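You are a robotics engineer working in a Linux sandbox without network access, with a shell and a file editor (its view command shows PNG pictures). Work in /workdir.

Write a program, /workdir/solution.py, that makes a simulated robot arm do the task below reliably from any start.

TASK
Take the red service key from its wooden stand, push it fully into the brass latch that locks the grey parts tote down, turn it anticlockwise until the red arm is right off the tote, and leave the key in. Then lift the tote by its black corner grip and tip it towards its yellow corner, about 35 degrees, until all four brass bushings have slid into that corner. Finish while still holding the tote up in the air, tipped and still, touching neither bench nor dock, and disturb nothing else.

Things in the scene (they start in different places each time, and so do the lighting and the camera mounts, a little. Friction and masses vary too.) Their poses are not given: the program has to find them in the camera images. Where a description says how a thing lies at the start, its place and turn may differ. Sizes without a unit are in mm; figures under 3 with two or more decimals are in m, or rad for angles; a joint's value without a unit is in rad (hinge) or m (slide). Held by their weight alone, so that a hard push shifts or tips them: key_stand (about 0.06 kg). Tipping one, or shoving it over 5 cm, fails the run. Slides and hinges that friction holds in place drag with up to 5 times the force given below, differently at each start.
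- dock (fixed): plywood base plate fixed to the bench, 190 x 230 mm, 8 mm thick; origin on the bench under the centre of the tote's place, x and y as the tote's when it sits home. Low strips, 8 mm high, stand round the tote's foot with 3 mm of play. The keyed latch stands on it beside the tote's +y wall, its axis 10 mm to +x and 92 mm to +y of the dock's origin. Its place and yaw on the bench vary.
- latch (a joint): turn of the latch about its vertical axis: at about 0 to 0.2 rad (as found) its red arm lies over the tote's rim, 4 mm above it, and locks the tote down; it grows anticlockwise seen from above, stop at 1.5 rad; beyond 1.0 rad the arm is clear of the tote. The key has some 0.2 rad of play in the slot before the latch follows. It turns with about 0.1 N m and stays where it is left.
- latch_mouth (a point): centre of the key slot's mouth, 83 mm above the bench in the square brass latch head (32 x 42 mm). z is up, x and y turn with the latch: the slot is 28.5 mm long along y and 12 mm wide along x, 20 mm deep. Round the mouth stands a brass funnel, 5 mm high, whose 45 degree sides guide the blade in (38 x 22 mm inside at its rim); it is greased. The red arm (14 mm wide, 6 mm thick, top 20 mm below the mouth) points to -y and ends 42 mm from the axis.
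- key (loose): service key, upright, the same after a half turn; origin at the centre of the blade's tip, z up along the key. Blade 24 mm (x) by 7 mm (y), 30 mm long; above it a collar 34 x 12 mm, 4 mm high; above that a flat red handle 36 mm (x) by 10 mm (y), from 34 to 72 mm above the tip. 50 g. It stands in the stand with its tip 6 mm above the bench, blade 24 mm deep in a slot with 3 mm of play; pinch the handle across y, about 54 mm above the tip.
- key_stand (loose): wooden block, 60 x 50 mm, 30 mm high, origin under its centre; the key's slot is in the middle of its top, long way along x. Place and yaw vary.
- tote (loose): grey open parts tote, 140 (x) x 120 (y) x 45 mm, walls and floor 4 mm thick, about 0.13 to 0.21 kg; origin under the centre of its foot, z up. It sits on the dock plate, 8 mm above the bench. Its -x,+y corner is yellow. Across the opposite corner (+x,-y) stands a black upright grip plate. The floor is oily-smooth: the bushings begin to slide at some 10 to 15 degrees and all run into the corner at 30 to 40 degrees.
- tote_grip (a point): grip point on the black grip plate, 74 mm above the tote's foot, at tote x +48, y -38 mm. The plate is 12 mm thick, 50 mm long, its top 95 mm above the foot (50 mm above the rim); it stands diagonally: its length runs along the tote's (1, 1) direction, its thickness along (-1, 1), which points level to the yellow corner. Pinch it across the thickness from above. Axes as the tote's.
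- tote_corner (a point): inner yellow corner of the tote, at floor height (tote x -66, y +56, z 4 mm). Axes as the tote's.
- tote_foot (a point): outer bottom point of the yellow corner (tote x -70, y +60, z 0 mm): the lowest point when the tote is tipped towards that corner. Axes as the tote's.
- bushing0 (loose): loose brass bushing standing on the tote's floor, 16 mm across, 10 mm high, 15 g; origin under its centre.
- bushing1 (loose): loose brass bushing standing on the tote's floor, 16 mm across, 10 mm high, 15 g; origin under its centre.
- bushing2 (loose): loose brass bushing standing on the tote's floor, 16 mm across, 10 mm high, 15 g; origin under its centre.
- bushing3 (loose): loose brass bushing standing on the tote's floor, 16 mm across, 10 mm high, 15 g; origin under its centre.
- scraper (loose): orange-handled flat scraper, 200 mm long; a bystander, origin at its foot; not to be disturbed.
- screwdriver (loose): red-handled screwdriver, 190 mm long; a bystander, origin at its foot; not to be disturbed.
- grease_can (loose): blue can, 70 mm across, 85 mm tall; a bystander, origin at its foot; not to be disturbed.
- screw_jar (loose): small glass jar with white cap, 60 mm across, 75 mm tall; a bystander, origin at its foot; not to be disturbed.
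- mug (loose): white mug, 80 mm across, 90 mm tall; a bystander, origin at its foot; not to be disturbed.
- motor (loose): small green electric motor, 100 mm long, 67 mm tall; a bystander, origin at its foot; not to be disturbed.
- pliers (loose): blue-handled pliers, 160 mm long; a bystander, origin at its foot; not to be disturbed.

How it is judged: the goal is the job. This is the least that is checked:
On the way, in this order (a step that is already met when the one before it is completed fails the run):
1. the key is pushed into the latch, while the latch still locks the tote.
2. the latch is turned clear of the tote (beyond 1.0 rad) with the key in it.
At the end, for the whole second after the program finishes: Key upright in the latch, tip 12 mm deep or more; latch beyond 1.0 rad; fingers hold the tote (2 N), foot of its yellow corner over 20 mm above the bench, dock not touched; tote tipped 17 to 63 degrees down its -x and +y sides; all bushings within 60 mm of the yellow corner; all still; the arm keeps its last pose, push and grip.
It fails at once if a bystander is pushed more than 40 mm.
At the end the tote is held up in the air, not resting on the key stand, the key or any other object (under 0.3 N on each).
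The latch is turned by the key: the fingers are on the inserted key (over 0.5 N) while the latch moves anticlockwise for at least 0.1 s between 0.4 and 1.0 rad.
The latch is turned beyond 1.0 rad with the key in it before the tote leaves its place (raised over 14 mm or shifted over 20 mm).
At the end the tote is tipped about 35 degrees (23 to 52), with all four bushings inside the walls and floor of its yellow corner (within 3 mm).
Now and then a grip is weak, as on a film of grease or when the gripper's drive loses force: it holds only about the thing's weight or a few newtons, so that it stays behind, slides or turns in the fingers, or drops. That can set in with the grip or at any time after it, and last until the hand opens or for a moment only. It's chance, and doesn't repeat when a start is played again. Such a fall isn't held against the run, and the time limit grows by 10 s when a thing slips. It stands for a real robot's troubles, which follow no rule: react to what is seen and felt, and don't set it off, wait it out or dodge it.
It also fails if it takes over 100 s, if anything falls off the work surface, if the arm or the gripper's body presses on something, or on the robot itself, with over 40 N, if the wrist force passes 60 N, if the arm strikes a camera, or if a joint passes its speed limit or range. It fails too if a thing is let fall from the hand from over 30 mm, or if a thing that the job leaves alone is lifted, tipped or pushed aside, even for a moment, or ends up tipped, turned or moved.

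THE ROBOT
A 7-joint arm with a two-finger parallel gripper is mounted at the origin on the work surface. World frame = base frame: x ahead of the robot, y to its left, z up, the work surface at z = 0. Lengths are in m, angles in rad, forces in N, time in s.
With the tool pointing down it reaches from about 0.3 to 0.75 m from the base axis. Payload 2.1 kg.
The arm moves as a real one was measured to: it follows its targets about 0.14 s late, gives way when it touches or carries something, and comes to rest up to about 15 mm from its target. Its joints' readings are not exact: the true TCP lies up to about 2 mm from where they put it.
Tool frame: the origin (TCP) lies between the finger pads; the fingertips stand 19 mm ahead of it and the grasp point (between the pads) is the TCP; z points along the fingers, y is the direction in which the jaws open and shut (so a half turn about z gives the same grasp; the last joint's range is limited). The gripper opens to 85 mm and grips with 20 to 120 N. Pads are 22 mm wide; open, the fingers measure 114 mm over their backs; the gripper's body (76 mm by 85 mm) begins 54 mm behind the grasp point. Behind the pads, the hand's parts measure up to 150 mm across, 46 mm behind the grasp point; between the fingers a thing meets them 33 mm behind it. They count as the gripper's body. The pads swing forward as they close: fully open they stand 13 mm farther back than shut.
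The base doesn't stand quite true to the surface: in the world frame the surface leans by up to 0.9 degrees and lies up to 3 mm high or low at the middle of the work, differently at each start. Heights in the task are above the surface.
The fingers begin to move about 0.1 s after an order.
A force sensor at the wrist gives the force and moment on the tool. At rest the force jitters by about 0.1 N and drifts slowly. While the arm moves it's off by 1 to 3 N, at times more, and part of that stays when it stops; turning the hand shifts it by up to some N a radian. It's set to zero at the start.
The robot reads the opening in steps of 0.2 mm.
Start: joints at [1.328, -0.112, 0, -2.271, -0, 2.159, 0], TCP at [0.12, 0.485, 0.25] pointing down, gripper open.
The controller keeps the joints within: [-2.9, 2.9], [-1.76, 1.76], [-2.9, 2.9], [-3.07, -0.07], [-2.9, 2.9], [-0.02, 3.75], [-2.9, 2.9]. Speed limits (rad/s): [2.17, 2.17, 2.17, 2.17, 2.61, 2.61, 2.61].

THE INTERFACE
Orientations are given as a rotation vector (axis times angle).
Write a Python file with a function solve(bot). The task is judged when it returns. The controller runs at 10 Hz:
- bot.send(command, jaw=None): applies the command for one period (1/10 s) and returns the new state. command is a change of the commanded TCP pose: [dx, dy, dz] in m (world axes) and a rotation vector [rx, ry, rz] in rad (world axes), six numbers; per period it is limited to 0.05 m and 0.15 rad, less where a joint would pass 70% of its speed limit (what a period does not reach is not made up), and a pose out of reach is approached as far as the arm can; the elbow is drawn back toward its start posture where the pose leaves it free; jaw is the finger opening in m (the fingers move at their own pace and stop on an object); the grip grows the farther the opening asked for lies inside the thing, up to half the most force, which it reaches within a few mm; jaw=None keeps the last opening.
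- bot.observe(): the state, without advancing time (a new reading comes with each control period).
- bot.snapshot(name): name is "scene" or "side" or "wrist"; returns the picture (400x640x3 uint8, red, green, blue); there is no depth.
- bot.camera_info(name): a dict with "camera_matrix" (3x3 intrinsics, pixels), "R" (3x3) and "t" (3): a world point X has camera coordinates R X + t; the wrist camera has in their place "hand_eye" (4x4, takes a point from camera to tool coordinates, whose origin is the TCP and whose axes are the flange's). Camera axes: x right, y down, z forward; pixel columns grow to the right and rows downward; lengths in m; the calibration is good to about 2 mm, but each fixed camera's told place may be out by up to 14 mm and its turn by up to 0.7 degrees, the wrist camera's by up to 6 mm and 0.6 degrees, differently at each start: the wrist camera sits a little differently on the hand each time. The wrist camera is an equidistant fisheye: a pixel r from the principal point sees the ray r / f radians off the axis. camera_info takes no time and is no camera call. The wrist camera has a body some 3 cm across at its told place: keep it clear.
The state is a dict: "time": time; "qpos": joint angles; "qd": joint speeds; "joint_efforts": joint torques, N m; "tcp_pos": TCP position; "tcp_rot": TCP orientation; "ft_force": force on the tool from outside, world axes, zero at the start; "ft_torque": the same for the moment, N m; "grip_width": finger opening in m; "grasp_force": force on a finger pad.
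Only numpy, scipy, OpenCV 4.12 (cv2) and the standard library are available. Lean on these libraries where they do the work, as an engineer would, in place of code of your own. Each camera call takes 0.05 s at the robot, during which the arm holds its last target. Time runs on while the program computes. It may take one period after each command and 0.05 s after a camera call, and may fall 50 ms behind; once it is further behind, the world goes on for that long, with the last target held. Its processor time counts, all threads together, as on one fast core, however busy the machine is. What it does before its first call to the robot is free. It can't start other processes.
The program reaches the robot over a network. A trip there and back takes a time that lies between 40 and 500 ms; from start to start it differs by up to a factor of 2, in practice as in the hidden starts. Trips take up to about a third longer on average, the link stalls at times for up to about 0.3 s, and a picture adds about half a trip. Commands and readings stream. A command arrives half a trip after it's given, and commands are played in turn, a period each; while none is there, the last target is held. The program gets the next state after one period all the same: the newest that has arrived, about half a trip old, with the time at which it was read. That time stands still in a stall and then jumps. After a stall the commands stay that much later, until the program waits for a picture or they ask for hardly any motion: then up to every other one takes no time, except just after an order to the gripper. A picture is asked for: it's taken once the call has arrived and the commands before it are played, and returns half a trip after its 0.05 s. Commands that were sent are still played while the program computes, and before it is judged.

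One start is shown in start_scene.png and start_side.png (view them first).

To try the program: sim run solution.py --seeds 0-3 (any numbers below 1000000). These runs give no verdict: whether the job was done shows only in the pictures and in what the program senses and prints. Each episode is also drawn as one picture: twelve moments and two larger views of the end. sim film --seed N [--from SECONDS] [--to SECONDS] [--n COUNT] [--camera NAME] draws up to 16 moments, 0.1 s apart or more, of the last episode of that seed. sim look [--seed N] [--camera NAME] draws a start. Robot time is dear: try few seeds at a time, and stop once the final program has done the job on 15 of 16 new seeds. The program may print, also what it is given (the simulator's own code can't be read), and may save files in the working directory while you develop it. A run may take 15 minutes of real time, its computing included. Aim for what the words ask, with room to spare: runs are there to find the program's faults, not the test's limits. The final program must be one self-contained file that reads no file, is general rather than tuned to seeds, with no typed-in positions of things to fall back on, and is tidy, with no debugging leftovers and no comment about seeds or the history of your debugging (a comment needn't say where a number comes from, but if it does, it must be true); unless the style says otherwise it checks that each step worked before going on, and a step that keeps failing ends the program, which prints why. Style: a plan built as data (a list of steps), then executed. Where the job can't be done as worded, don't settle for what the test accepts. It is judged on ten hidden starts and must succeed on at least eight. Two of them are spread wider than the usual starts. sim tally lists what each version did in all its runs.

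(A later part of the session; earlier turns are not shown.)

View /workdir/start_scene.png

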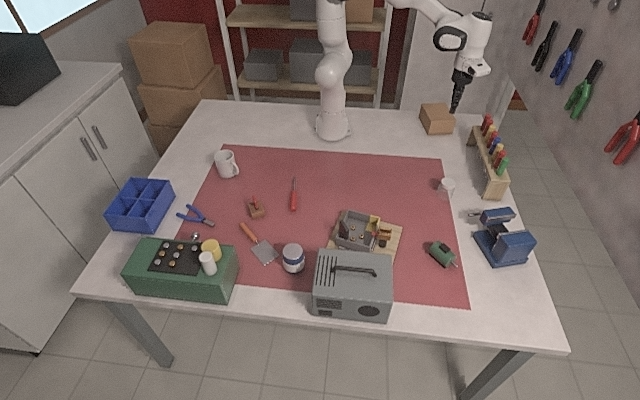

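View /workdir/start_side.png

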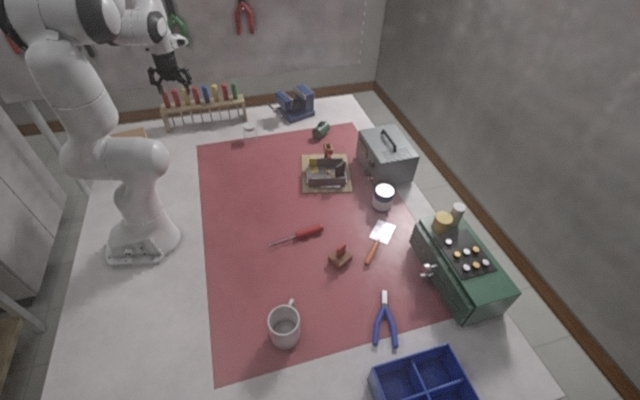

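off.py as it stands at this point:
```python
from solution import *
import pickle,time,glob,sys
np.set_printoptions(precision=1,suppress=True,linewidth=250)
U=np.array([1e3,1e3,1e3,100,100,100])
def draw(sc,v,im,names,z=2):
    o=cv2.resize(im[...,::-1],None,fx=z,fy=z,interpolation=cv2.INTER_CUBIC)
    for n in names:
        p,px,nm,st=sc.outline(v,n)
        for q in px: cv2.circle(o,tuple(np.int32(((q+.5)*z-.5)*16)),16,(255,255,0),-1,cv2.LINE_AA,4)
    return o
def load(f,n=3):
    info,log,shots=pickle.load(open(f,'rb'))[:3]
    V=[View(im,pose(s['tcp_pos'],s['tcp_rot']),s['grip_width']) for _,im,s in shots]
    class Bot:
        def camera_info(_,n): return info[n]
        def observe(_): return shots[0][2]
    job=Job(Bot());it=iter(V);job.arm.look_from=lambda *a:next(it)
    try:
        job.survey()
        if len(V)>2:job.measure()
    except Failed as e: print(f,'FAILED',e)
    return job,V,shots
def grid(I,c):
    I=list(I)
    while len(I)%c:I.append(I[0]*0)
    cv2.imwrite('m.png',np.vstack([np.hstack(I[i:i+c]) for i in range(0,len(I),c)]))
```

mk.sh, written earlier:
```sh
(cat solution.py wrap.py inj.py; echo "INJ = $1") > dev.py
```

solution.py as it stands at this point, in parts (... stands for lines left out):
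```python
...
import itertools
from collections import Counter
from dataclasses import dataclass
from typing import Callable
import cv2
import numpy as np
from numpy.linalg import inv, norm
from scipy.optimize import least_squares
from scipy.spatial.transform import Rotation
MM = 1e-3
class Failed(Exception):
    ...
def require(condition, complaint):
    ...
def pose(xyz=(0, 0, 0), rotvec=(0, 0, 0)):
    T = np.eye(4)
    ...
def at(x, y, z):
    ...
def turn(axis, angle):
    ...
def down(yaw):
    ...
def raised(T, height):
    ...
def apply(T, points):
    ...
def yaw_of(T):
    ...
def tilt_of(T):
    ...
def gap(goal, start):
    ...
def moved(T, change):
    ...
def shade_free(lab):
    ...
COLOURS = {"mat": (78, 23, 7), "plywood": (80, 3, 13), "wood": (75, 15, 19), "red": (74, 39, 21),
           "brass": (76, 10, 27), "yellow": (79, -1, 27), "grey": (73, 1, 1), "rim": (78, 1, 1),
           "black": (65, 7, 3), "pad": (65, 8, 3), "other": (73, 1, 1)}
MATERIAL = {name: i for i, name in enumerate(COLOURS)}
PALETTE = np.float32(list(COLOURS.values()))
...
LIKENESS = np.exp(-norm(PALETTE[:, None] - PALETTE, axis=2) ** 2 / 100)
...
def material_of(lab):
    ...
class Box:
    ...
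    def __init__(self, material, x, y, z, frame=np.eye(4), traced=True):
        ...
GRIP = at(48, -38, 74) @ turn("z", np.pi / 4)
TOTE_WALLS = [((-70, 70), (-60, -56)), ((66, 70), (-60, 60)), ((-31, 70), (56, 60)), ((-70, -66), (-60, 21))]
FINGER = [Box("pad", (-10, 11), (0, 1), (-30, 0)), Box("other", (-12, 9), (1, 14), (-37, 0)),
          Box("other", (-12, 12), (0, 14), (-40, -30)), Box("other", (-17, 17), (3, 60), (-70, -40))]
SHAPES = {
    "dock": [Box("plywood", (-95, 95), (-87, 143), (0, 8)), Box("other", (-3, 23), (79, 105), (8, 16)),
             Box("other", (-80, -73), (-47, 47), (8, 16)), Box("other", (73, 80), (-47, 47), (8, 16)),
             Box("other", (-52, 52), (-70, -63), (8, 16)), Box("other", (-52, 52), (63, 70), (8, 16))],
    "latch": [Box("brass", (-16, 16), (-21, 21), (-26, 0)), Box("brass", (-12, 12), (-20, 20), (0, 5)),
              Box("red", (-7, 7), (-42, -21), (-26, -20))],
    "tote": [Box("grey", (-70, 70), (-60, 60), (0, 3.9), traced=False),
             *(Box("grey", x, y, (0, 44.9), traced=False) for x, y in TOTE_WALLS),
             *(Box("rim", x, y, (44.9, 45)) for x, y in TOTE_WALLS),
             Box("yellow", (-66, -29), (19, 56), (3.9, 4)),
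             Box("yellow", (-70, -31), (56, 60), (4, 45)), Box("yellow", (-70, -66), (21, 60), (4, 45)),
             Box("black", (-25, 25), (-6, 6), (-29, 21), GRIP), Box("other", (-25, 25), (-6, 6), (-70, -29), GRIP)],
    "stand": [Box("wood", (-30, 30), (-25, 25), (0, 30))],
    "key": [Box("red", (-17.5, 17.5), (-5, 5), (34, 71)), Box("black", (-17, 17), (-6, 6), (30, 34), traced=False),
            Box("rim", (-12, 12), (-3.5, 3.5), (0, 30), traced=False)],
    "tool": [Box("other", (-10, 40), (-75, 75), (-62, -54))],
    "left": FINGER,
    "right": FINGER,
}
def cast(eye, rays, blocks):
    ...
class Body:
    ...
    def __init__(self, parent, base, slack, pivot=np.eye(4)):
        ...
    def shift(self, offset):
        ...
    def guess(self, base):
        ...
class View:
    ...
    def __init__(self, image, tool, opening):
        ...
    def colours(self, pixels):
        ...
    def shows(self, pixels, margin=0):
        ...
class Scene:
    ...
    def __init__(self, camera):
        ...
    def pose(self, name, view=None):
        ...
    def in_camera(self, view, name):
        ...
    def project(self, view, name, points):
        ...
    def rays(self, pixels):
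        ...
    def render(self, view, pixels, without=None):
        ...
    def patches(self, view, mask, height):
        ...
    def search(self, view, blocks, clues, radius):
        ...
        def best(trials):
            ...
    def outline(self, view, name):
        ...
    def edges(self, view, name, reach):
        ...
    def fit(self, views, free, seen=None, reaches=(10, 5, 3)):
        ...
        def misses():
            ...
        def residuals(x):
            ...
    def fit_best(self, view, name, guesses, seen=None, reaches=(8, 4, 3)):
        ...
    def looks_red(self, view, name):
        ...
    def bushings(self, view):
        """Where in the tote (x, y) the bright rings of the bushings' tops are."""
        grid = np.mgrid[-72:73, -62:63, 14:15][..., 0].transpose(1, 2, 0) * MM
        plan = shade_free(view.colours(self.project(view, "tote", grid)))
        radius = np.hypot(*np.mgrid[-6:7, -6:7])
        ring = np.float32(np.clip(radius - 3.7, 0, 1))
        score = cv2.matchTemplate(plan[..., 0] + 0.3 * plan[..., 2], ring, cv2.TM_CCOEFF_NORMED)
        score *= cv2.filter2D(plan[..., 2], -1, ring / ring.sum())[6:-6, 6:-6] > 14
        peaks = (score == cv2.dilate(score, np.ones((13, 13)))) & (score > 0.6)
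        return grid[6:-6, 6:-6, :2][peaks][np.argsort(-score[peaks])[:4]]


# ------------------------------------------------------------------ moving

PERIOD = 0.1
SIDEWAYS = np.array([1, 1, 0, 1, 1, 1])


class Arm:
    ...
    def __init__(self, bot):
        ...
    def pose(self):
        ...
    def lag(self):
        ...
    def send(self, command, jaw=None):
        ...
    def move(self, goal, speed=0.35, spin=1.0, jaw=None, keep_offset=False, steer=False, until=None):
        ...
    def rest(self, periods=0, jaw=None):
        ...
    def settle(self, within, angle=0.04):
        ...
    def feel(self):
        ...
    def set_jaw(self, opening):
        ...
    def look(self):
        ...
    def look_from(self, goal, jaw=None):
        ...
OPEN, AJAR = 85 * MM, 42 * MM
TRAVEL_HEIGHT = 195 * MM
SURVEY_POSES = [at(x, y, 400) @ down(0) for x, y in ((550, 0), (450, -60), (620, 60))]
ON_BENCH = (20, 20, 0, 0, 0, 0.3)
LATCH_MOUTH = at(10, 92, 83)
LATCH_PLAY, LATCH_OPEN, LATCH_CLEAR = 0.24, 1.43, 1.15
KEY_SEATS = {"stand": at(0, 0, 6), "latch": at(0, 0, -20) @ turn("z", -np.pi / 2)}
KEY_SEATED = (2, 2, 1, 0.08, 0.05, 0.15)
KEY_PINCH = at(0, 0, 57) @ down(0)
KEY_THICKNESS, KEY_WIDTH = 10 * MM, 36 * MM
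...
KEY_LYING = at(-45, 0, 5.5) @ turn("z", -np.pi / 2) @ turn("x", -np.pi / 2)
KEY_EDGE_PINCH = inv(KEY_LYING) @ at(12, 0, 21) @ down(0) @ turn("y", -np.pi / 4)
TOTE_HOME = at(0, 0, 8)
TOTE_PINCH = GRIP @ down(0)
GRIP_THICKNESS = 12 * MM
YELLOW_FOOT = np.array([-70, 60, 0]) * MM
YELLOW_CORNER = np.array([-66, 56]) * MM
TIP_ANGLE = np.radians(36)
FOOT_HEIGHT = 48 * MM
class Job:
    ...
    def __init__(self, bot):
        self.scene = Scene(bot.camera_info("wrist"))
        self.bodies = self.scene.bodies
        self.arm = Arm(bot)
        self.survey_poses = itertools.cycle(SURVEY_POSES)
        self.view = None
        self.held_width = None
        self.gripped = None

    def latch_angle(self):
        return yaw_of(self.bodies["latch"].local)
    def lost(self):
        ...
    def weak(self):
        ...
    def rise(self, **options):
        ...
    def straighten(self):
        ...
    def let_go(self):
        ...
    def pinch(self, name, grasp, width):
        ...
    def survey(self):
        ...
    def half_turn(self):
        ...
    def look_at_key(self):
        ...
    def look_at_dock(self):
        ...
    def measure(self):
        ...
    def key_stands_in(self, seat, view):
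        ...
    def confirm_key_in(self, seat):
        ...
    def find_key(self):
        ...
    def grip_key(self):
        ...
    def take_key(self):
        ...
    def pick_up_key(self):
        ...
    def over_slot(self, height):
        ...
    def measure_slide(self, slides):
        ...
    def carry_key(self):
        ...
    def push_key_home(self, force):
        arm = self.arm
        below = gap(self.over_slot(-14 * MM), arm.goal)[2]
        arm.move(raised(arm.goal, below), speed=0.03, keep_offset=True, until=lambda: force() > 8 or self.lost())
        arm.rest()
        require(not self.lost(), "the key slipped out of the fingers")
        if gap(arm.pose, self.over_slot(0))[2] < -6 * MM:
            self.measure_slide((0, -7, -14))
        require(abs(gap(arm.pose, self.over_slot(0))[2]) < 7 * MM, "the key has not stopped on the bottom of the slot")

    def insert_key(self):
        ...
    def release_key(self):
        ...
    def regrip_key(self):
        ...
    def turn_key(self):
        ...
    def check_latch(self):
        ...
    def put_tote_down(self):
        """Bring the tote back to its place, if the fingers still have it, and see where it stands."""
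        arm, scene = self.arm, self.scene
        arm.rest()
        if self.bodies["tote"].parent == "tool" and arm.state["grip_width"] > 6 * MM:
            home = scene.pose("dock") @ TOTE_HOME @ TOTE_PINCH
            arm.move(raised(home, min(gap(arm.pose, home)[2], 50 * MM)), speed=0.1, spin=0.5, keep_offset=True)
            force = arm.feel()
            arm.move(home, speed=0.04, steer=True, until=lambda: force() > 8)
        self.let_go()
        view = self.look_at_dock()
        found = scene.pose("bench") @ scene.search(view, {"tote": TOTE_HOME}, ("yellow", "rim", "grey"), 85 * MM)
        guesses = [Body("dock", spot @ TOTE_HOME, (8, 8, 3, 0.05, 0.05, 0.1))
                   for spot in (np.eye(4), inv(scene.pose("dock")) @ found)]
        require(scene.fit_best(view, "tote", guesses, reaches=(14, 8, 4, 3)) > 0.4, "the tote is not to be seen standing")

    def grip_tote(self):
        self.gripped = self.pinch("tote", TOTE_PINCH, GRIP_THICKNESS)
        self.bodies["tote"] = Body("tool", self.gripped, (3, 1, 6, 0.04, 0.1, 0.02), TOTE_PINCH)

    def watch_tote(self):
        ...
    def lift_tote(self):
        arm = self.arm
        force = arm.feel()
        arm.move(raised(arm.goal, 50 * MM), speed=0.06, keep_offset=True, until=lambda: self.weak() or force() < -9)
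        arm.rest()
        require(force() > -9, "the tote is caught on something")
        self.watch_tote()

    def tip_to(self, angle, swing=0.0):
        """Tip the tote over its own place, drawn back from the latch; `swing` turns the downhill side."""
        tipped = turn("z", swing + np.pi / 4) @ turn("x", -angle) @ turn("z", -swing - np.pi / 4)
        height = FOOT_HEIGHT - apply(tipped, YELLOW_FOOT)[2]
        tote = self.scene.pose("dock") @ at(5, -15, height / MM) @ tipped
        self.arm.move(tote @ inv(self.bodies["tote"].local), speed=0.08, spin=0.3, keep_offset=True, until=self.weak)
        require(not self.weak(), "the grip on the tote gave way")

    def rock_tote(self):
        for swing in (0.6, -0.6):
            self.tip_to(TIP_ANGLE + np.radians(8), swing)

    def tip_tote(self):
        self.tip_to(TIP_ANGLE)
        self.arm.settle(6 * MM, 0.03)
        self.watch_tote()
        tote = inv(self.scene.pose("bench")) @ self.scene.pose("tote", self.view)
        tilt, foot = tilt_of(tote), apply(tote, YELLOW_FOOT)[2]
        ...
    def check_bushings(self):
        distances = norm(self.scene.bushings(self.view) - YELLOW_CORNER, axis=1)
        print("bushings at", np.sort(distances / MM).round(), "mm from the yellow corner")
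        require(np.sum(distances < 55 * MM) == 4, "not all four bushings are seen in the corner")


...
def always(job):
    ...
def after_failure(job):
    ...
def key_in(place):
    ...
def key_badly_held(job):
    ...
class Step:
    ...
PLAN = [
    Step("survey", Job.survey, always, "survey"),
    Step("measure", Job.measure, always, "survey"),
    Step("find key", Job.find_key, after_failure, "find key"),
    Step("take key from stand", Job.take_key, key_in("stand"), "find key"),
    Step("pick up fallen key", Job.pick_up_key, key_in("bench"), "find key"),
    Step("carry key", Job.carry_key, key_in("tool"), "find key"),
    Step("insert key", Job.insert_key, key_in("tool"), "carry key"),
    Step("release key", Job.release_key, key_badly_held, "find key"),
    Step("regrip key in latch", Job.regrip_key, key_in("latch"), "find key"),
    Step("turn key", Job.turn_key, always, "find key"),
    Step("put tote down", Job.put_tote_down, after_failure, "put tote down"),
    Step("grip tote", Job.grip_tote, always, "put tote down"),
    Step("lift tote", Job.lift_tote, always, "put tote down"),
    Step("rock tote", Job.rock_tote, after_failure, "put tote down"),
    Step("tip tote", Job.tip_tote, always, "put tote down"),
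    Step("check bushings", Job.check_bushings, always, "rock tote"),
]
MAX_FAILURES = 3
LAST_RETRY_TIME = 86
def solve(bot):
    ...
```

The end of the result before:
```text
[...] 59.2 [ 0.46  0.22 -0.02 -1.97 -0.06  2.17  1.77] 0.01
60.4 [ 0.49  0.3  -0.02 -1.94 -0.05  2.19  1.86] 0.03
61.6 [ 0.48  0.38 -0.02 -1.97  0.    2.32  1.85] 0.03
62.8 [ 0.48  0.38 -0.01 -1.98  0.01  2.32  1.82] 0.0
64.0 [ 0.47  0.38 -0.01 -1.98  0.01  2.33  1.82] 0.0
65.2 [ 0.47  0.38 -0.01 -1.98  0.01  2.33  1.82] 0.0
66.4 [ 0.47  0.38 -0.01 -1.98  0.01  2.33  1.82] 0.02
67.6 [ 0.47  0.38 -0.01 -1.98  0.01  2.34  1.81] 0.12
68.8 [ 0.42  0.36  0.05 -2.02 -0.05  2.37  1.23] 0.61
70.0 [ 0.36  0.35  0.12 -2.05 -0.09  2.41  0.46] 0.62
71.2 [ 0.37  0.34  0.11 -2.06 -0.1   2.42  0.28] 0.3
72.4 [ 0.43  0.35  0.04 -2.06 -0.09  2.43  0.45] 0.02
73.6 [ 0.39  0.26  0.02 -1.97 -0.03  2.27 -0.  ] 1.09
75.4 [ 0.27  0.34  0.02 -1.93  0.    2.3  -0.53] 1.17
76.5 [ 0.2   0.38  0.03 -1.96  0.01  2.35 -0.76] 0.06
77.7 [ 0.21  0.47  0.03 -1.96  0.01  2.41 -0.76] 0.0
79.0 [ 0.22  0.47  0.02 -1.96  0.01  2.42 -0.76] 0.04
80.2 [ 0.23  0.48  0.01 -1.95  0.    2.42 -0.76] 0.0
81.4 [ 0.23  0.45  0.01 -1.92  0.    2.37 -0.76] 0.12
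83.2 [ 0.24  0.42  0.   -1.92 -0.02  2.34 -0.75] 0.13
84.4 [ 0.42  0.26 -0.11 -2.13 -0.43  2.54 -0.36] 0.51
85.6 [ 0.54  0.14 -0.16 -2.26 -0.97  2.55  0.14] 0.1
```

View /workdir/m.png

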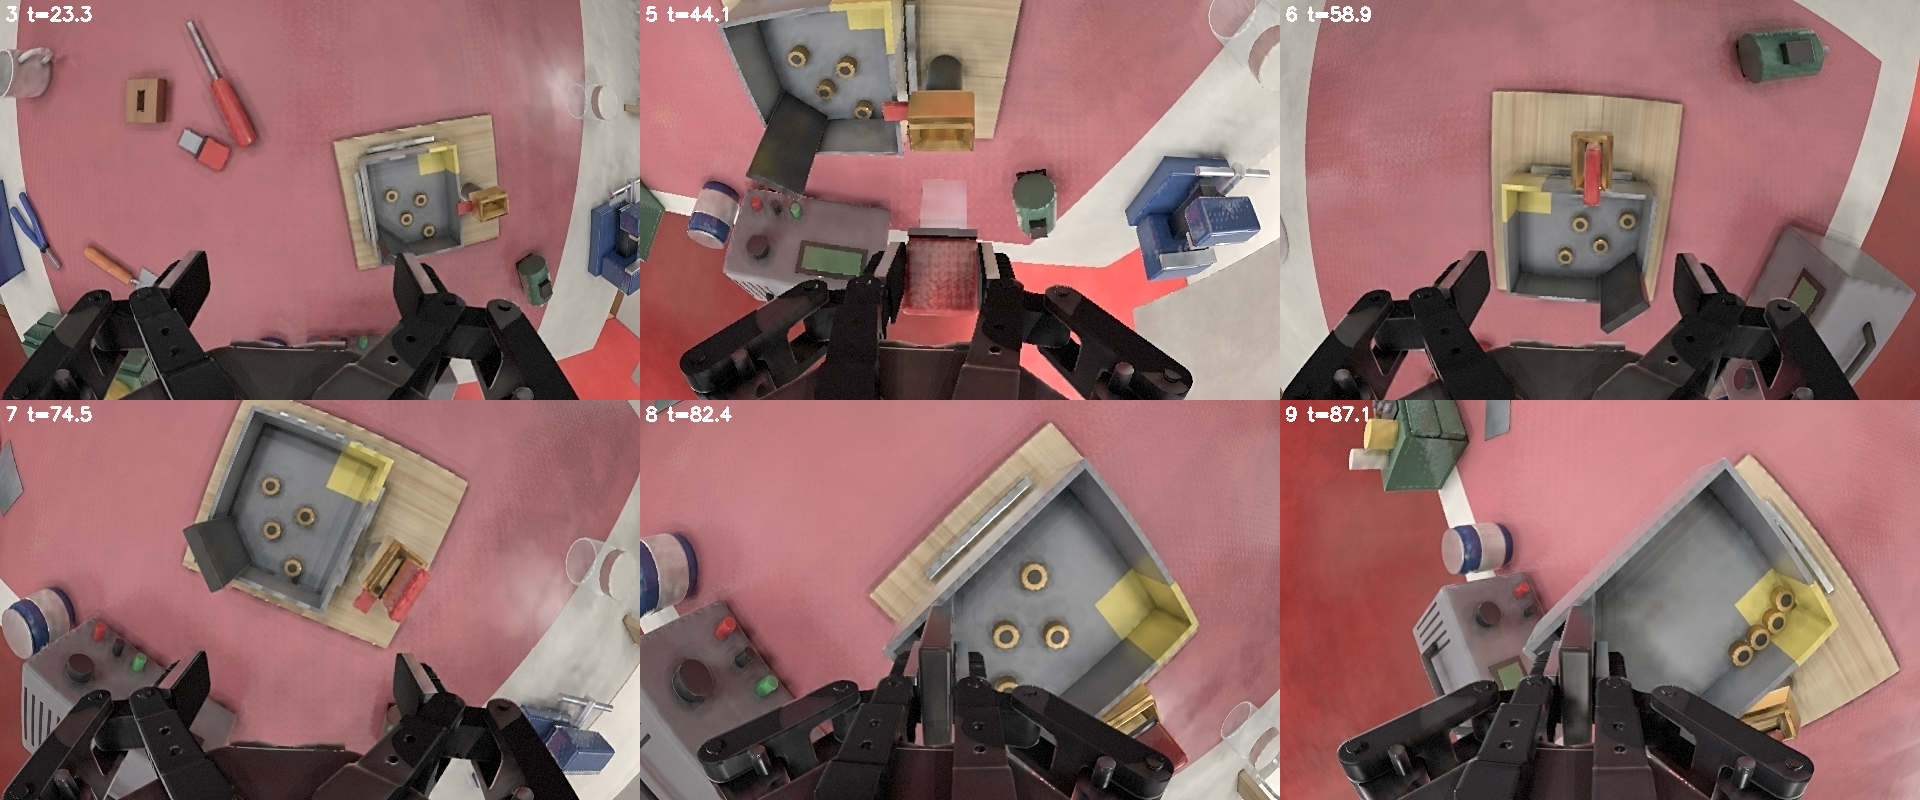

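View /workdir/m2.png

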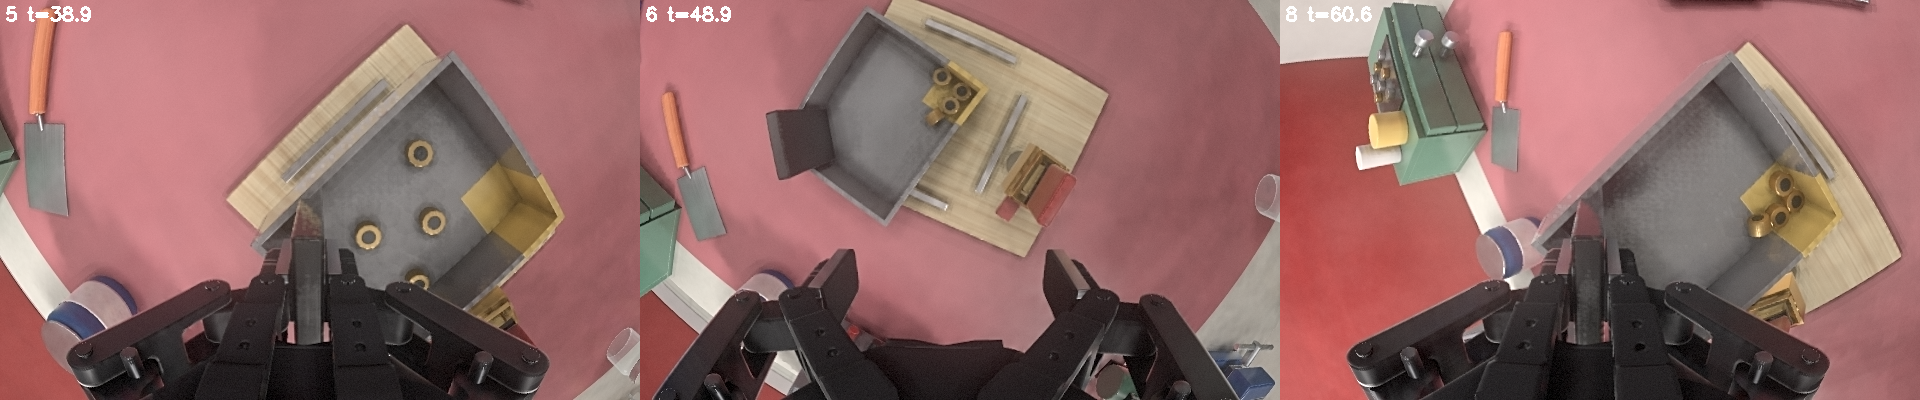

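```bash
cd /workdir; python3 - <<'E'
s=open('solution.py').read()
s=s.replace('''        require(np.sum(distances < 55 * MM) == 4, "not all four bushings are seen in the corner")''','''        # Bushings can wedge each other into a loose chain, which is worth one try at packing closer.
        limit = 57 * MM if self.rocked else 47 * MM
        require(np.sum(distances < limit) == 4, "not all four bushings are seen close in the corner")''')
s=s.replace('''    def rock_tote(self):
        for swing in (0.6, -0.6):
            self.tip_to(TIP_ANGLE + np.radians(8), swing)
''','''    def rock_tote(self):
        for swing in (-0.75, 0.75):
            self.tip_to(TIP_ANGLE + np.radians(4), swing, spin=0.5)
        self.rocked = True
''').replace("def tip_to(self, angle, swing=0.0):","def tip_to(self, angle, swing=0.0, spin=0.3):").replace("speed=0.08, spin=0.3, keep_offset=True, until=self.weak)","0.1, spin, keep_offset=True, until=self.weak)")
s=s.replace("        self.gripped = None\n","        self.gripped = None\n        self.tote_taken_at = None\n        self.rocked = False\n")
s=s.replace('''            home = scene.pose("dock") @ TOTE_HOME @ TOTE_PINCH
            arm.move(raised(home, min(gap(arm.pose, home)[2], 50 * MM)), speed=0.1, spin=0.5, keep_offset=True)
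            force = arm.feel()
            arm.move(home, speed=0.04''','''            place = self.tote_taken_at
            arm.move(raised(place, min(gap(arm.goal, place)[2], 50 * MM)), speed=0.1, spin=0.5, keep_offset=True)
            arm.rest()
            force = arm.feel()
            arm.move(place, speed=0.04''').replace("Bring the tote back to its place, if","Bring the tote back to where it was taken, if")
s=s.replace('''        self.bodies["tote"] = Body("tool", self.gripped''','''        self.tote_taken_at = self.arm.goal
        self.bodies["tote"] = Body("tool", self.gripped''')
s=s.replace("at(5, -15, height / MM)","at(0, -11, height / MM)")
open('solution.py','w').write(s)
E
sh mk.sh "(None,0,0,0)"; cat > brief.sh <<'E'
grep -vE "^\s+(fit|red) |drawn" | cut -c1-170
E
sim run dev.py --seeds 7-8 | sh brief.sh
```

```text
seed 7: ran (58.76 s, 1.43 s of it while the program computed)
  peaks (forces smoothed over 0.04 s; joint_speed as a share of its limit): {'wrist_N': 7.71, 'joint_speed': 0.53}
  printed:
       best stand 0.93 [ -39.1 -235.     0.     0.     0.   -41. ]
      4.4 s  survey: done
     12.0 s  measure: done
     17.5 s  take key from stand: done
       best key 0.61 [ 1.   0.   2.5 -0.   0.  -0. ]
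     21.6 s  carry key: done
       push 2.4 [ 1.1  0.6 -0.8  0.2 -0.3  0.1]
     29.5 s  insert key: done
       best latch 0.48 [ 10.9  91.3  83.    0.    0.  142.9]
     36.5 s  turn key: done
     42.4 s  grip tote: done
       best tote 0.64 [-0.2 -0.3  2.7  1.7  0.8 -0.1]
     44.6 s  lift tote: done
       best tote 0.57 [ 0.1 -0.5  1.6  0.9  0.7 -0.5]
    tote tipped 36 degrees, its foot 48 mm above the bench
     49.2 s  tip tote: done
    bushings at [18. 24. 33. 49.] mm from the yellow corner
     49.2 s  check bushings: FAILED, not all four bushings are seen close in the corner
     53.1 s  rock tote: done
       best tote 0.55 [ 0.1 -0.4  2.5  1.4  0.4 -0.3]
    tote tipped 36 degrees, its foot 48 mm above the bench
     57.2 s  tip tote: done
    bushings at [12. 26. 27. 42.] mm from the yellow corner
     57.2 s  check bushings: done
    The job is done.
    data/r_6541_523.pkl
seed 8: ran (55.63 s, 1.41 s of it while the program computed)
  peaks (forces smoothed over 0.04 s; joint_speed as a share of its limit): {'wrist_N': 13.75, 'joint_speed': 0.6}
  printed:
       best stand 0.91 [-100.7 -176.6    0.     0.     0.   304.8]
      4.4 s  survey: done
     11.3 s  measure: done
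     17.6 s  take key from stand: done
       best key 0.6 [ 1.1 -0.   4.1  0.   0.1 -0. ]
     21.5 s  carry key: done
       push 11.6 [ 3.4  2.1 -3.3 -0.2  0.5 -1. ]
     25.6 s  insert key: done
       best latch 0.43 [ 10.6  91.9  83.    0.    0.  141. ]
     33.0 s  turn key: done
     36.9 s  grip tote: done
     37.6 s  lift tote: FAILED, the grip on the tote gave way
       best tote 0.77 [1.  0.2 8.9 0.4 1.  0.7]
     42.8 s  put tote down: done
     47.0 s  grip tote: done
       best tote 0.66 [ 1.   0.5  1.1  1.4  0.5 -0.4]
     49.3 s  lift tote: done
       best tote 0.61 [ 0.9  0.5  0.7  1.1  0.5 -0.4]
    tote tipped 36 degrees, its foot 48 mm above the bench
     54.0 s  tip tote: done
    bushings at [12. 26. 27. 41.] mm from the yellow corner
     54.0 s  check bushings: done
    The job is done.
    data/r_9768_492.pkl
2 run
```

```bash
cd /workdir; python3 - <<'E'
s=open('solution.py').read()
s=s.replace('''        below = gap(self.over_slot(-14 * MM), arm.goal)[2]
        arm.move(raised(arm.goal, below), speed=0.03, keep_offset=True, until=lambda: force() > 8 or self.lost())
        arm.rest()
''','''        for overtravel in (14 * MM, 22 * MM):
            below = gap(self.over_slot(-overtravel), arm.goal)[2]
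            arm.move(raised(arm.goal, below), speed=0.03, keep_offset=True, until=lambda: force() > 8 or self.lost())
            arm.rest()
            if force() > 4 or self.weak():
                break
''')
open('solution.py','w').write(s)
E
sh mk.sh "(None,0,0,0)"; sim run dev.py --seeds 10-17 > b1.txt; cat b1.txt | sh brief.sh | grep -vE ": done|printed"
```

```text
seed 10: ran (50.01 s, 1.23 s of it while the program computed)
  peaks (forces smoothed over 0.04 s; joint_speed as a share of its limit): {'wrist_N': 14.24, 'joint_speed': 0.55}
       best stand 0.88 [  -7.2 -201.2    0.     0.     0.   -38.6]
       best key 0.56 [ 1.7 -0.   2.3 -0.  -0.1 -0. ]
       push 6.6 [ 4.   0.1 -3.  -0.1  0.6 -0.1]
       best latch 0.84 [ 11.   91.6  83.    0.    0.  139.3]
       best tote 0.64 [-0.4  0.3  2.4  2.   0.2 -0.5]
       best tote 0.57 [ 0.6  0.8  1.1  1.8 -1.1 -1. ]
    tote tipped 36 degrees, its foot 49 mm above the bench
    bushings at [13. 27. 27. 42.] mm from the yellow corner
    The job is done.
    data/r_0516_430.pkl
seed 11: ran (54.23 s, 1.23 s of it while the program computed)
  peaks (forces smoothed over 0.04 s; joint_speed as a share of its limit): {'wrist_N': 14.51, 'joint_speed': 0.47}
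       best stand 0.97 [  67.3 -155.8    0.     0.     0.   -21.2]
     16.7 s  take key from stand: FAILED, the grip on the key gave way
       best key 0.77 [ 1.2 -0.  -0.5  0.  -0.2 -0. ]
       push 7.4 [ 3.9 -0.1 -1.   0.   0.1 -0.1]
       best latch 0.66 [ 10.8  91.4  83.    0.    0.  141.6]
       best tote 0.67 [ 1.3  0.3  0.1  1.3 -0.3 -1. ]
       best tote 0.59 [ 1.3  0.2 -0.4  0.8 -0.5 -0.9]
    tote tipped 36 degrees, its foot 48 mm above the bench
    bushings at [12. 26. 26. 41.] mm from the yellow corner
    The job is done.
    data/r_7545_477.pkl
seed 12: ran (54.58 s, 1.6 s of it while the program computed)
  peaks (forces smoothed over 0.04 s; joint_speed as a share of its limit): {'wrist_N': 16.05, 'joint_speed': 0.55}
       best stand 1.0 [  26.4 -269.     0.     0.     0.    18.8]
       best key 0.34 [ 0.6  0.  -0.3 -0.   0.1  0. ]
       push 11.4 [ 4.4  1.  -1.8 -0.2  0.6 -0.3]
       best latch 0.99 [ 10.5  91.6  83.    0.    0.  140.6]
       best tote 0.55 [ 0.5  0.3  1.8  0.9  0.6 -1. ]
       best tote 0.44 [ 0.4 -0.1  3.4  1.1  0.  -0.3]
    tote tipped 36 degrees, its foot 46 mm above the bench
    bushings at [18. 23. 34. 50.] mm from the yellow corner
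     44.8 s  check bushings: FAILED, not all four bushings are seen close in the corner
       best tote 0.41 [ 0.3 -0.2  4.2  1.4 -0.2 -0.1]
    tote tipped 36 degrees, its foot 47 mm above the bench
    bushings at [12. 25. 27. 42.] mm from the yellow corner
    The job is done.
    data/r_5175_478.pkl
seed 13: ran (54.92 s, 1.59 s of it while the program computed)
  peaks (forces smoothed over 0.04 s; joint_speed as a share of its limit): {'wrist_N': 14.6, 'joint_speed': 0.55}
       best stand 0.96 [ -44.2 -249.5    0.     0.     0.    36.3]
       best key 0.54 [-0.3  0.   1.5  0.  -0.   0. ]
       push 8.2 [ 4.   1.9 -1.  -0.   0.5 -0.6]
       best latch 0.79 [ 10.9  91.4  83.    0.    0.  141.7]
       best tote 0.71 [ 2.1  0.7  1.4  1.8 -0.8 -0.6]
       best tote 0.43 [ 1.4 -0.1  1.3  1.3  0.5 -0.4]
    tote tipped 36 degrees, its foot 47 mm above the bench
    bushings at [21. 22. 36. 49.] mm from the yellow corner
     45.3 s  check bushings: FAILED, not all four bushings are seen close in the corner
       best tote 0.44 [ 1.7  0.1  0.5  1.1  0.1 -0.6]
    tote tipped 36 degrees, its foot 49 mm above the bench
    bushings at [11. 25. 26. 41.] mm from the yellow corner
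    The job is done.
    data/r_2859_482.pkl
seed 14: ran (50.04 s, 1.18 s of it while the program computed)
  peaks (forces smoothed over 0.04 s; joint_speed as a share of its limit): {'wrist_N': 13.48, 'joint_speed': 0.45}
       best stand 0.91 [  32.2 -350.6    0.     0.     0.   216.2]
       best key 0.65 [ 1.5  0.   0.6  0.  -0.  -0. ]
       push 7.4 [ 3.5 -0.3 -1.7 -0.5  0.4 -0.6]
       best latch 0.87 [ 10.3  91.4  83.    0.    0.  144. ]
       best tote 0.68 [ 1.7  0.6  0.2  1.3 -1.  -0.6]
       best tote 0.35 [-0.5 -0.5  0.4  0.9  2.   0. ]
    tote tipped 36 degrees, its foot 45 mm above the bench
    bushings at [11. 27. 27. 42.] mm from the yellow corner
    The job is done.
    data/r_6020_434.pkl
seed 15: ran (48.91 s, 1.32 s of it while the program computed)
  peaks (forces smoothed over 0.04 s; joint_speed as a share of its limit): {'wrist_N': 13.25, 'joint_speed': 0.55}
       best stand 0.97 [  36.1 -312.3    0.    -0.    -0.  -289.6]
       best key 0.48 [ 1.3 -0.   2.8 -0.  -0.3 -0. ]
       push 7.3 [ 4.  -0.3 -3.8 -0.4  0.7 -0.4]
       best latch 0.88 [ 10.5  91.4  83.    0.    0.  143.9]
       best tote 0.68 [ 0.5  0.2  2.9  2.2  1.5 -0.2]
       best tote 0.44 [ 0.3 -0.1  2.6  1.8  1.7 -0.2]
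    tote tipped 36 degrees, its foot 48 mm above the bench
    bushings at [11. 26. 27. 27.] mm from the yellow corner
    The job is done.
    data/r_4341_422.pkl
seed 16: ran (48.86 s, 1.28 s of it while the program computed)
  peaks (forces smoothed over 0.04 s; joint_speed as a share of its limit): {'wrist_N': 15.58, 'joint_speed': 0.52}
       best stand 0.99 [  -1.9 -333.6    0.    -0.    -0.  -275.1]
       best key 0.54 [-0.1  0.   0.8 -0.   0.  -0. ]
       push 10.8 [ 3.7  1.  -1.5  0.3  0.5 -0. ]
       best latch 0.93 [ 10.6  91.1  83.    0.    0.  140.7]
       best tote 0.67 [-0.9 -0.2  2.3  1.7  1.2 -0.4]
       best tote 0.4 [-0.7  0.2  0.4  1.3  1.2 -0.8]
    tote tipped 36 degrees, its foot 49 mm above the bench
    bushings at [11. 27. 27. 42.] mm from the yellow corner
    The job is done.
    data/r_1363_424.pkl
seed 17: ran (69.83 s, 1.44 s of it while the program computed)
  peaks (forces smoothed over 0.04 s; joint_speed as a share of its limit): {'wrist_N': 13.13, 'joint_speed': 0.54}
       best stand 0.95 [ -51.  -400.2    0.     0.     0.    -8. ]
     19.8 s  take key from stand: FAILED, the grip on the key gave way
     28.6 s  take key from stand: FAILED, the grip on the key gave way
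       best key 0.56 [ 0.9 -0.   1.6 -0.  -0.2  0. ]
       push 8.3 [ 3.5  0.6 -1.5 -0.3  0.2 -1. ]
       best latch 0.61 [ 11.   91.6  83.    0.    0.  143.5]
       best tote 0.65 [ 1.4  0.3  1.4  2.1  0.  -0.2]
       best tote 0.64 [ 1.8  0.4  1.3  2.1 -0.5 -0.2]
    tote tipped 36 degrees, its foot 48 mm above the bench
    bushings at [13. 27. 27. 41.] mm from the yellow corner
    The job is done.
    data/r_1407_621.pkl
8 run
```

```bash
cd /workdir; cat > t9.py <<'E'
from off import *
O=[]
for f in sorted(glob.glob('data/r_*')):
    job,V,shots=load(f);sc=job.scene;B=sc.bodies
    for v,(n,im,s) in list(zip(V,shots))[::-1]:
        if s['grasp_force']>20 and 0.0105<s['grip_width']<0.014 and tilt_of(v.frames['tool']@down(0))>0.3:
            B['tote']=Body('tool',inv(TOTE_PINCH),(3, 1, 6, 0.04, 0.1, 0.02), TOTE_PINCH)
            a=sc.fit([v],['tote'],reaches=(4,3,3))['tote'];b=sc.bushings(v)
            print(f,round(a,2),np.sort(norm(b-YELLOW_CORNER,axis=1))*1e3)
            o=im[...,::-1].copy()
            for q in sc.project(v,'tote',np.c_[b,[.014]*len(b)]):cv2.circle(o,tuple(q.round().astype(int)),2,(255,0,0),-1)
            O.append(cv2.putText(o[30:300,270:590].copy(),f[7:-4],(5,15),0,.5,(255,255,255),1));break
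grid(O,6)
E
python3 t9.py
```

View /workdir/m.png

```text
data/r_0094_432.pkl 0.4 [12.7 26.6 26.6 41.8]
data/r_0516_430.pkl 0.56 [12.7 26.6 26.6 42. ]
data/r_0879_549.pkl 0.53 [12.  26.2 26.6 27.6]
data/r_1363_424.pkl 0.39 [11.3 26.6 26.6 42. ]
data/r_1407_621.pkl 0.65 [12.  26.6 26.6 41.8]
data/r_2859_482.pkl 0.43 [11.3 26.2 26.2 40.8]
data/r_3947_411.pkl 0.64 [12.  26.6 26.6 41.8]
data/r_4341_422.pkl 0.43 [11.3 25.3 26.2 27.6]
data/r_5175_478.pkl 0.37 [12.  26.6 26.6 41.8]
data/r_5324_427.pkl 0.55 [12.  26.6 26.6 42. ]
data/r_5749_412.pkl 0.5 [11.3 26.2 26.2 41.8]
data/r_5749_781.pkl 0.45 [11.3 26.2 26.2 42. ]
data/r_6020_434.pkl 0.35 [11.3 26.6 26.6 40.8]
data/r_6541_411.pkl 0.52 [20.1 23.4 35.2 50.8]
data/r_6541_523.pkl 0.54 [12.7 26.6 26.6 42. ]
data/r_7105_514.pkl 0.55 [12.  26.2 26.6 42. ]
data/r_7545_477.pkl 0.59 [12.  26.2 26.2 41. ]
data/r_8360_402.pkl 0.58 [12.  26.6 26.6 41.8]
data/r_9768_492.pkl 0.6 [12.  26.6 26.6 41. ]
data/r_9768_816.pkl 0.59 [18.8 23.8 39.1 54.6]
```

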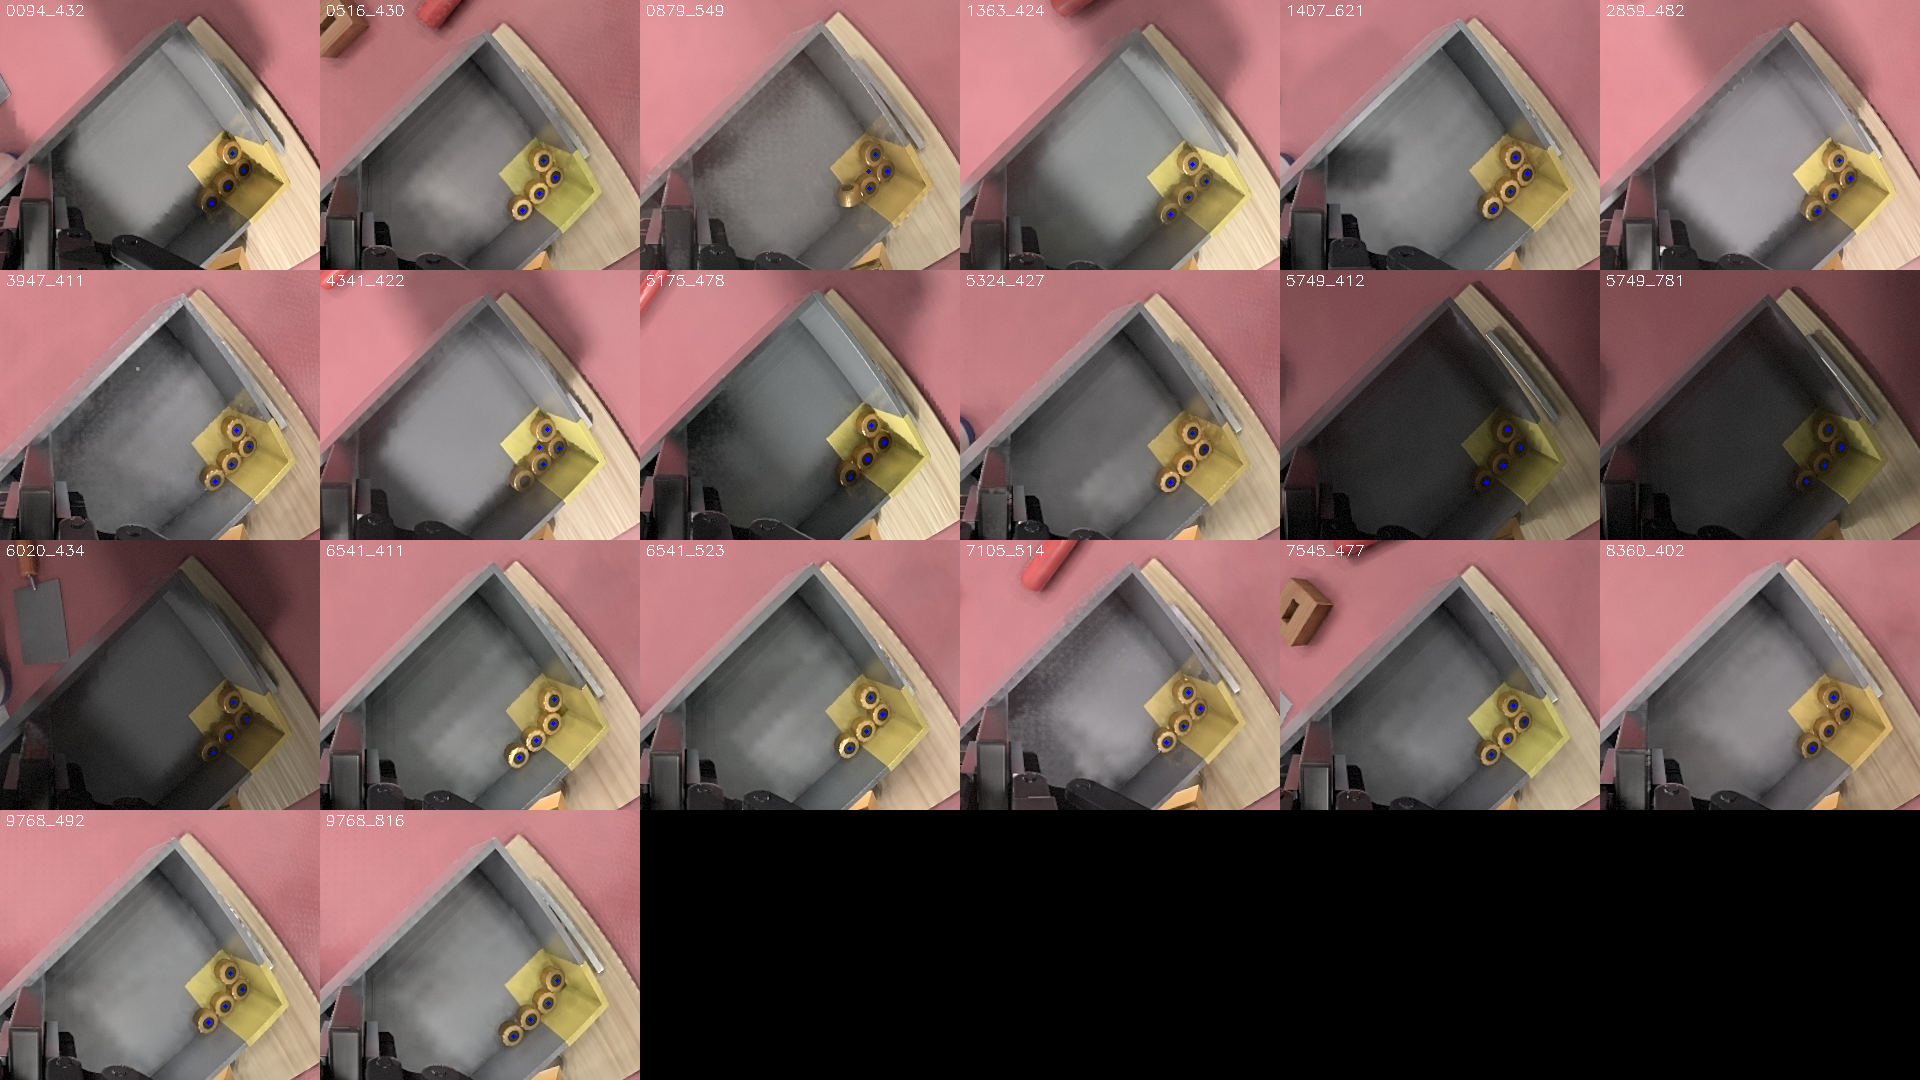

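```bash
cd /workdir; python3 - <<'E'
s=open('solution.py').read()
i=s.index('        peaks = (score ==');j=s.index('# ------------------------------------------------------------------ moving')
s=s[:i]+'''        places, found = grid[6:-6, 6:-6, :2], []
        while score.max() > 0.5 and len(found) < 4:
            found.append(places[np.unravel_index(score.argmax(), score.shape)])
            score[norm(places - found[-1], axis=2) < 14 * MM] = 0
        return np.reshape(found, (-1, 2))


'''+s[j:]
open('solution.py','w').write(s)
E
cat > t10.py <<'E'
from off import *
for f in sorted(glob.glob('data/r_*')):
    job,V,shots=load(f);sc=job.scene;B=sc.bodies
    for v,(n,im,s) in list(zip(V,shots))[::-1]:
        if s['grasp_force']>20 and 0.0105<s['grip_width']<0.014 and tilt_of(v.frames['tool']@down(0))>0.3:
            out=[]
            for slide, sag in ((27, 0), (18, 0), (9, 0), (0, 0.1), (12, 0.1),(0, 0)):
                B['tote']=Body('tool',at(0, 0, slide) @ turn("x", -sag) @ inv(TOTE_PINCH),(3, 1, 6, 0.04, 0.1, 0.02), TOTE_PINCH)
                a=sc.fit([v],['tote'],reaches=(4,3,3))['tote'];g=gap(B['tote'].local@TOTE_PINCH,np.eye(4));out.append('%.2f/%2.0f/%.2f'%(a,norm(g[:3])*1e3,norm(g[3:])))
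            print(f[7:-4],out,np.sort(norm(sc.bushings(v)-YELLOW_CORNER,axis=1))*1e3);break
E
python3 t10.py
```

```text
0094_432 ['0.18/28/0.07', '0.24/ 6/0.05', '0.40/ 2/0.02', '0.17/ 3/0.10', '0.11/14/0.10', '0.40/ 2/0.01'] [12.7 26.6 26.6 41.8]
0516_430 ['0.20/39/0.14', '0.33/18/0.09', '0.58/ 2/0.02', '0.15/ 3/0.06', '0.13/18/0.11', '0.56/ 1/0.02'] [12.7 26.6 26.6 42. ]
0879_549 ['0.14/27/0.02', '0.21/28/0.11', '0.55/ 4/0.02', '0.17/ 5/0.07', '0.12/14/0.10', '0.53/ 3/0.02'] [12.  26.2 26.6]
1363_424 ['0.13/31/0.08', '0.16/19/0.03', '0.40/ 3/0.02', '0.15/ 4/0.09', '0.26/19/0.09', '0.39/ 1/0.02'] [11.3 26.6 26.6 42. ]
1407_621 ['0.16/28/0.05', '0.24/ 8/0.08', '0.61/ 3/0.02', '0.29/ 5/0.09', '0.16/14/0.12', '0.65/ 2/0.02'] [12.  26.6 26.6 41.8]
2859_482 ['0.14/28/0.09', '0.16/21/0.03', '0.43/ 2/0.01', '0.14/ 5/0.09', '0.13/15/0.12', '0.43/ 1/0.01'] [11.3 26.2 26.2 40.8]
3947_411 ['0.17/33/0.08', '0.42/16/0.06', '0.65/ 3/0.01', '0.32/ 5/0.10', '0.15/17/0.08', '0.64/ 2/0.02'] [12.  26.6 26.6 41.8]
4341_422 ['0.17/27/0.05', '0.15/19/0.03', '0.45/ 3/0.03', '0.14/ 1/0.11', '0.13/15/0.10', '0.43/ 2/0.02'] [11.3 25.3 26.2 40.8]
5175_478 ['0.14/33/0.06', '0.21/17/0.05', '0.39/ 4/0.01', '0.17/ 6/0.08', '0.12/17/0.12', '0.37/ 2/0.02'] [12.  26.6 26.6 41.8]
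5324_427 ['0.19/32/0.09', '0.23/27/0.09', '0.56/ 3/0.02', '0.20/ 4/0.08', '0.16/19/0.11', '0.55/ 1/0.02'] [12.  26.6 26.6 42. ]
5749_412 ['0.21/28/0.07', '0.25/19/0.06', '0.46/ 4/0.04', '0.21/ 3/0.11', '0.15/17/0.11', '0.50/ 1/0.03'] [11.3 26.2 26.2 41.8]
5749_781 ['0.22/32/0.10', '0.23/22/0.07', '0.25/ 8/0.03', '0.22/ 1/0.07', '0.16/ 9/0.13', '0.45/ 3/0.03'] [11.3 26.2 26.2 42. ]
6020_434 ['0.11/31/0.05', '0.15/20/0.02', '0.34/ 1/0.02', '0.11/ 2/0.09', '0.09/14/0.11', '0.35/ 1/0.02'] [11.3 26.6 26.6 40.8]
6541_411 ['0.24/30/0.11', '0.33/19/0.09', '0.52/ 2/0.01', '0.18/ 4/0.11', '0.23/12/0.15', '0.52/ 1/0.01'] [20.1 23.4 35.2 50.8]
6541_523 ['0.24/30/0.09', '0.23/17/0.05', '0.55/ 2/0.01', '0.18/ 3/0.10', '0.25/12/0.15', '0.54/ 2/0.01'] [12.7 26.6 26.6 42. ]
7105_514 ['0.12/30/0.09', '0.32/17/0.08', '0.55/ 3/0.02', '0.34/ 2/0.05', '0.10/18/0.10', '0.55/ 2/0.02'] [12.  26.2 26.6 42. ]
7545_477 ['0.21/31/0.06', '0.18/22/0.06', '0.59/ 1/0.02', '0.15/ 5/0.08', '0.18/20/0.09', '0.59/ 1/0.01'] [12.  26.2 26.2 41. ]
8360_402 ['0.12/29/0.05', '0.32/17/0.09', '0.58/ 1/0.02', '0.22/ 7/0.08', '0.14/17/0.10', '0.58/ 0/0.02'] [12.  26.6 26.6 41.8]
9768_492 ['0.21/33/0.03', '0.29/ 9/0.04', '0.60/ 2/0.02', '0.41/ 2/0.04', '0.17/16/0.09', '0.60/ 1/0.01'] [12.  26.6 26.6 41. ]
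9768_816 ['0.17/34/0.07', '0.28/11/0.04', '0.60/ 2/0.01', '0.51/ 1/0.00', '0.17/16/0.11', '0.59/ 2/0.01'] [18.8 23.8 39.1 54.6]
```

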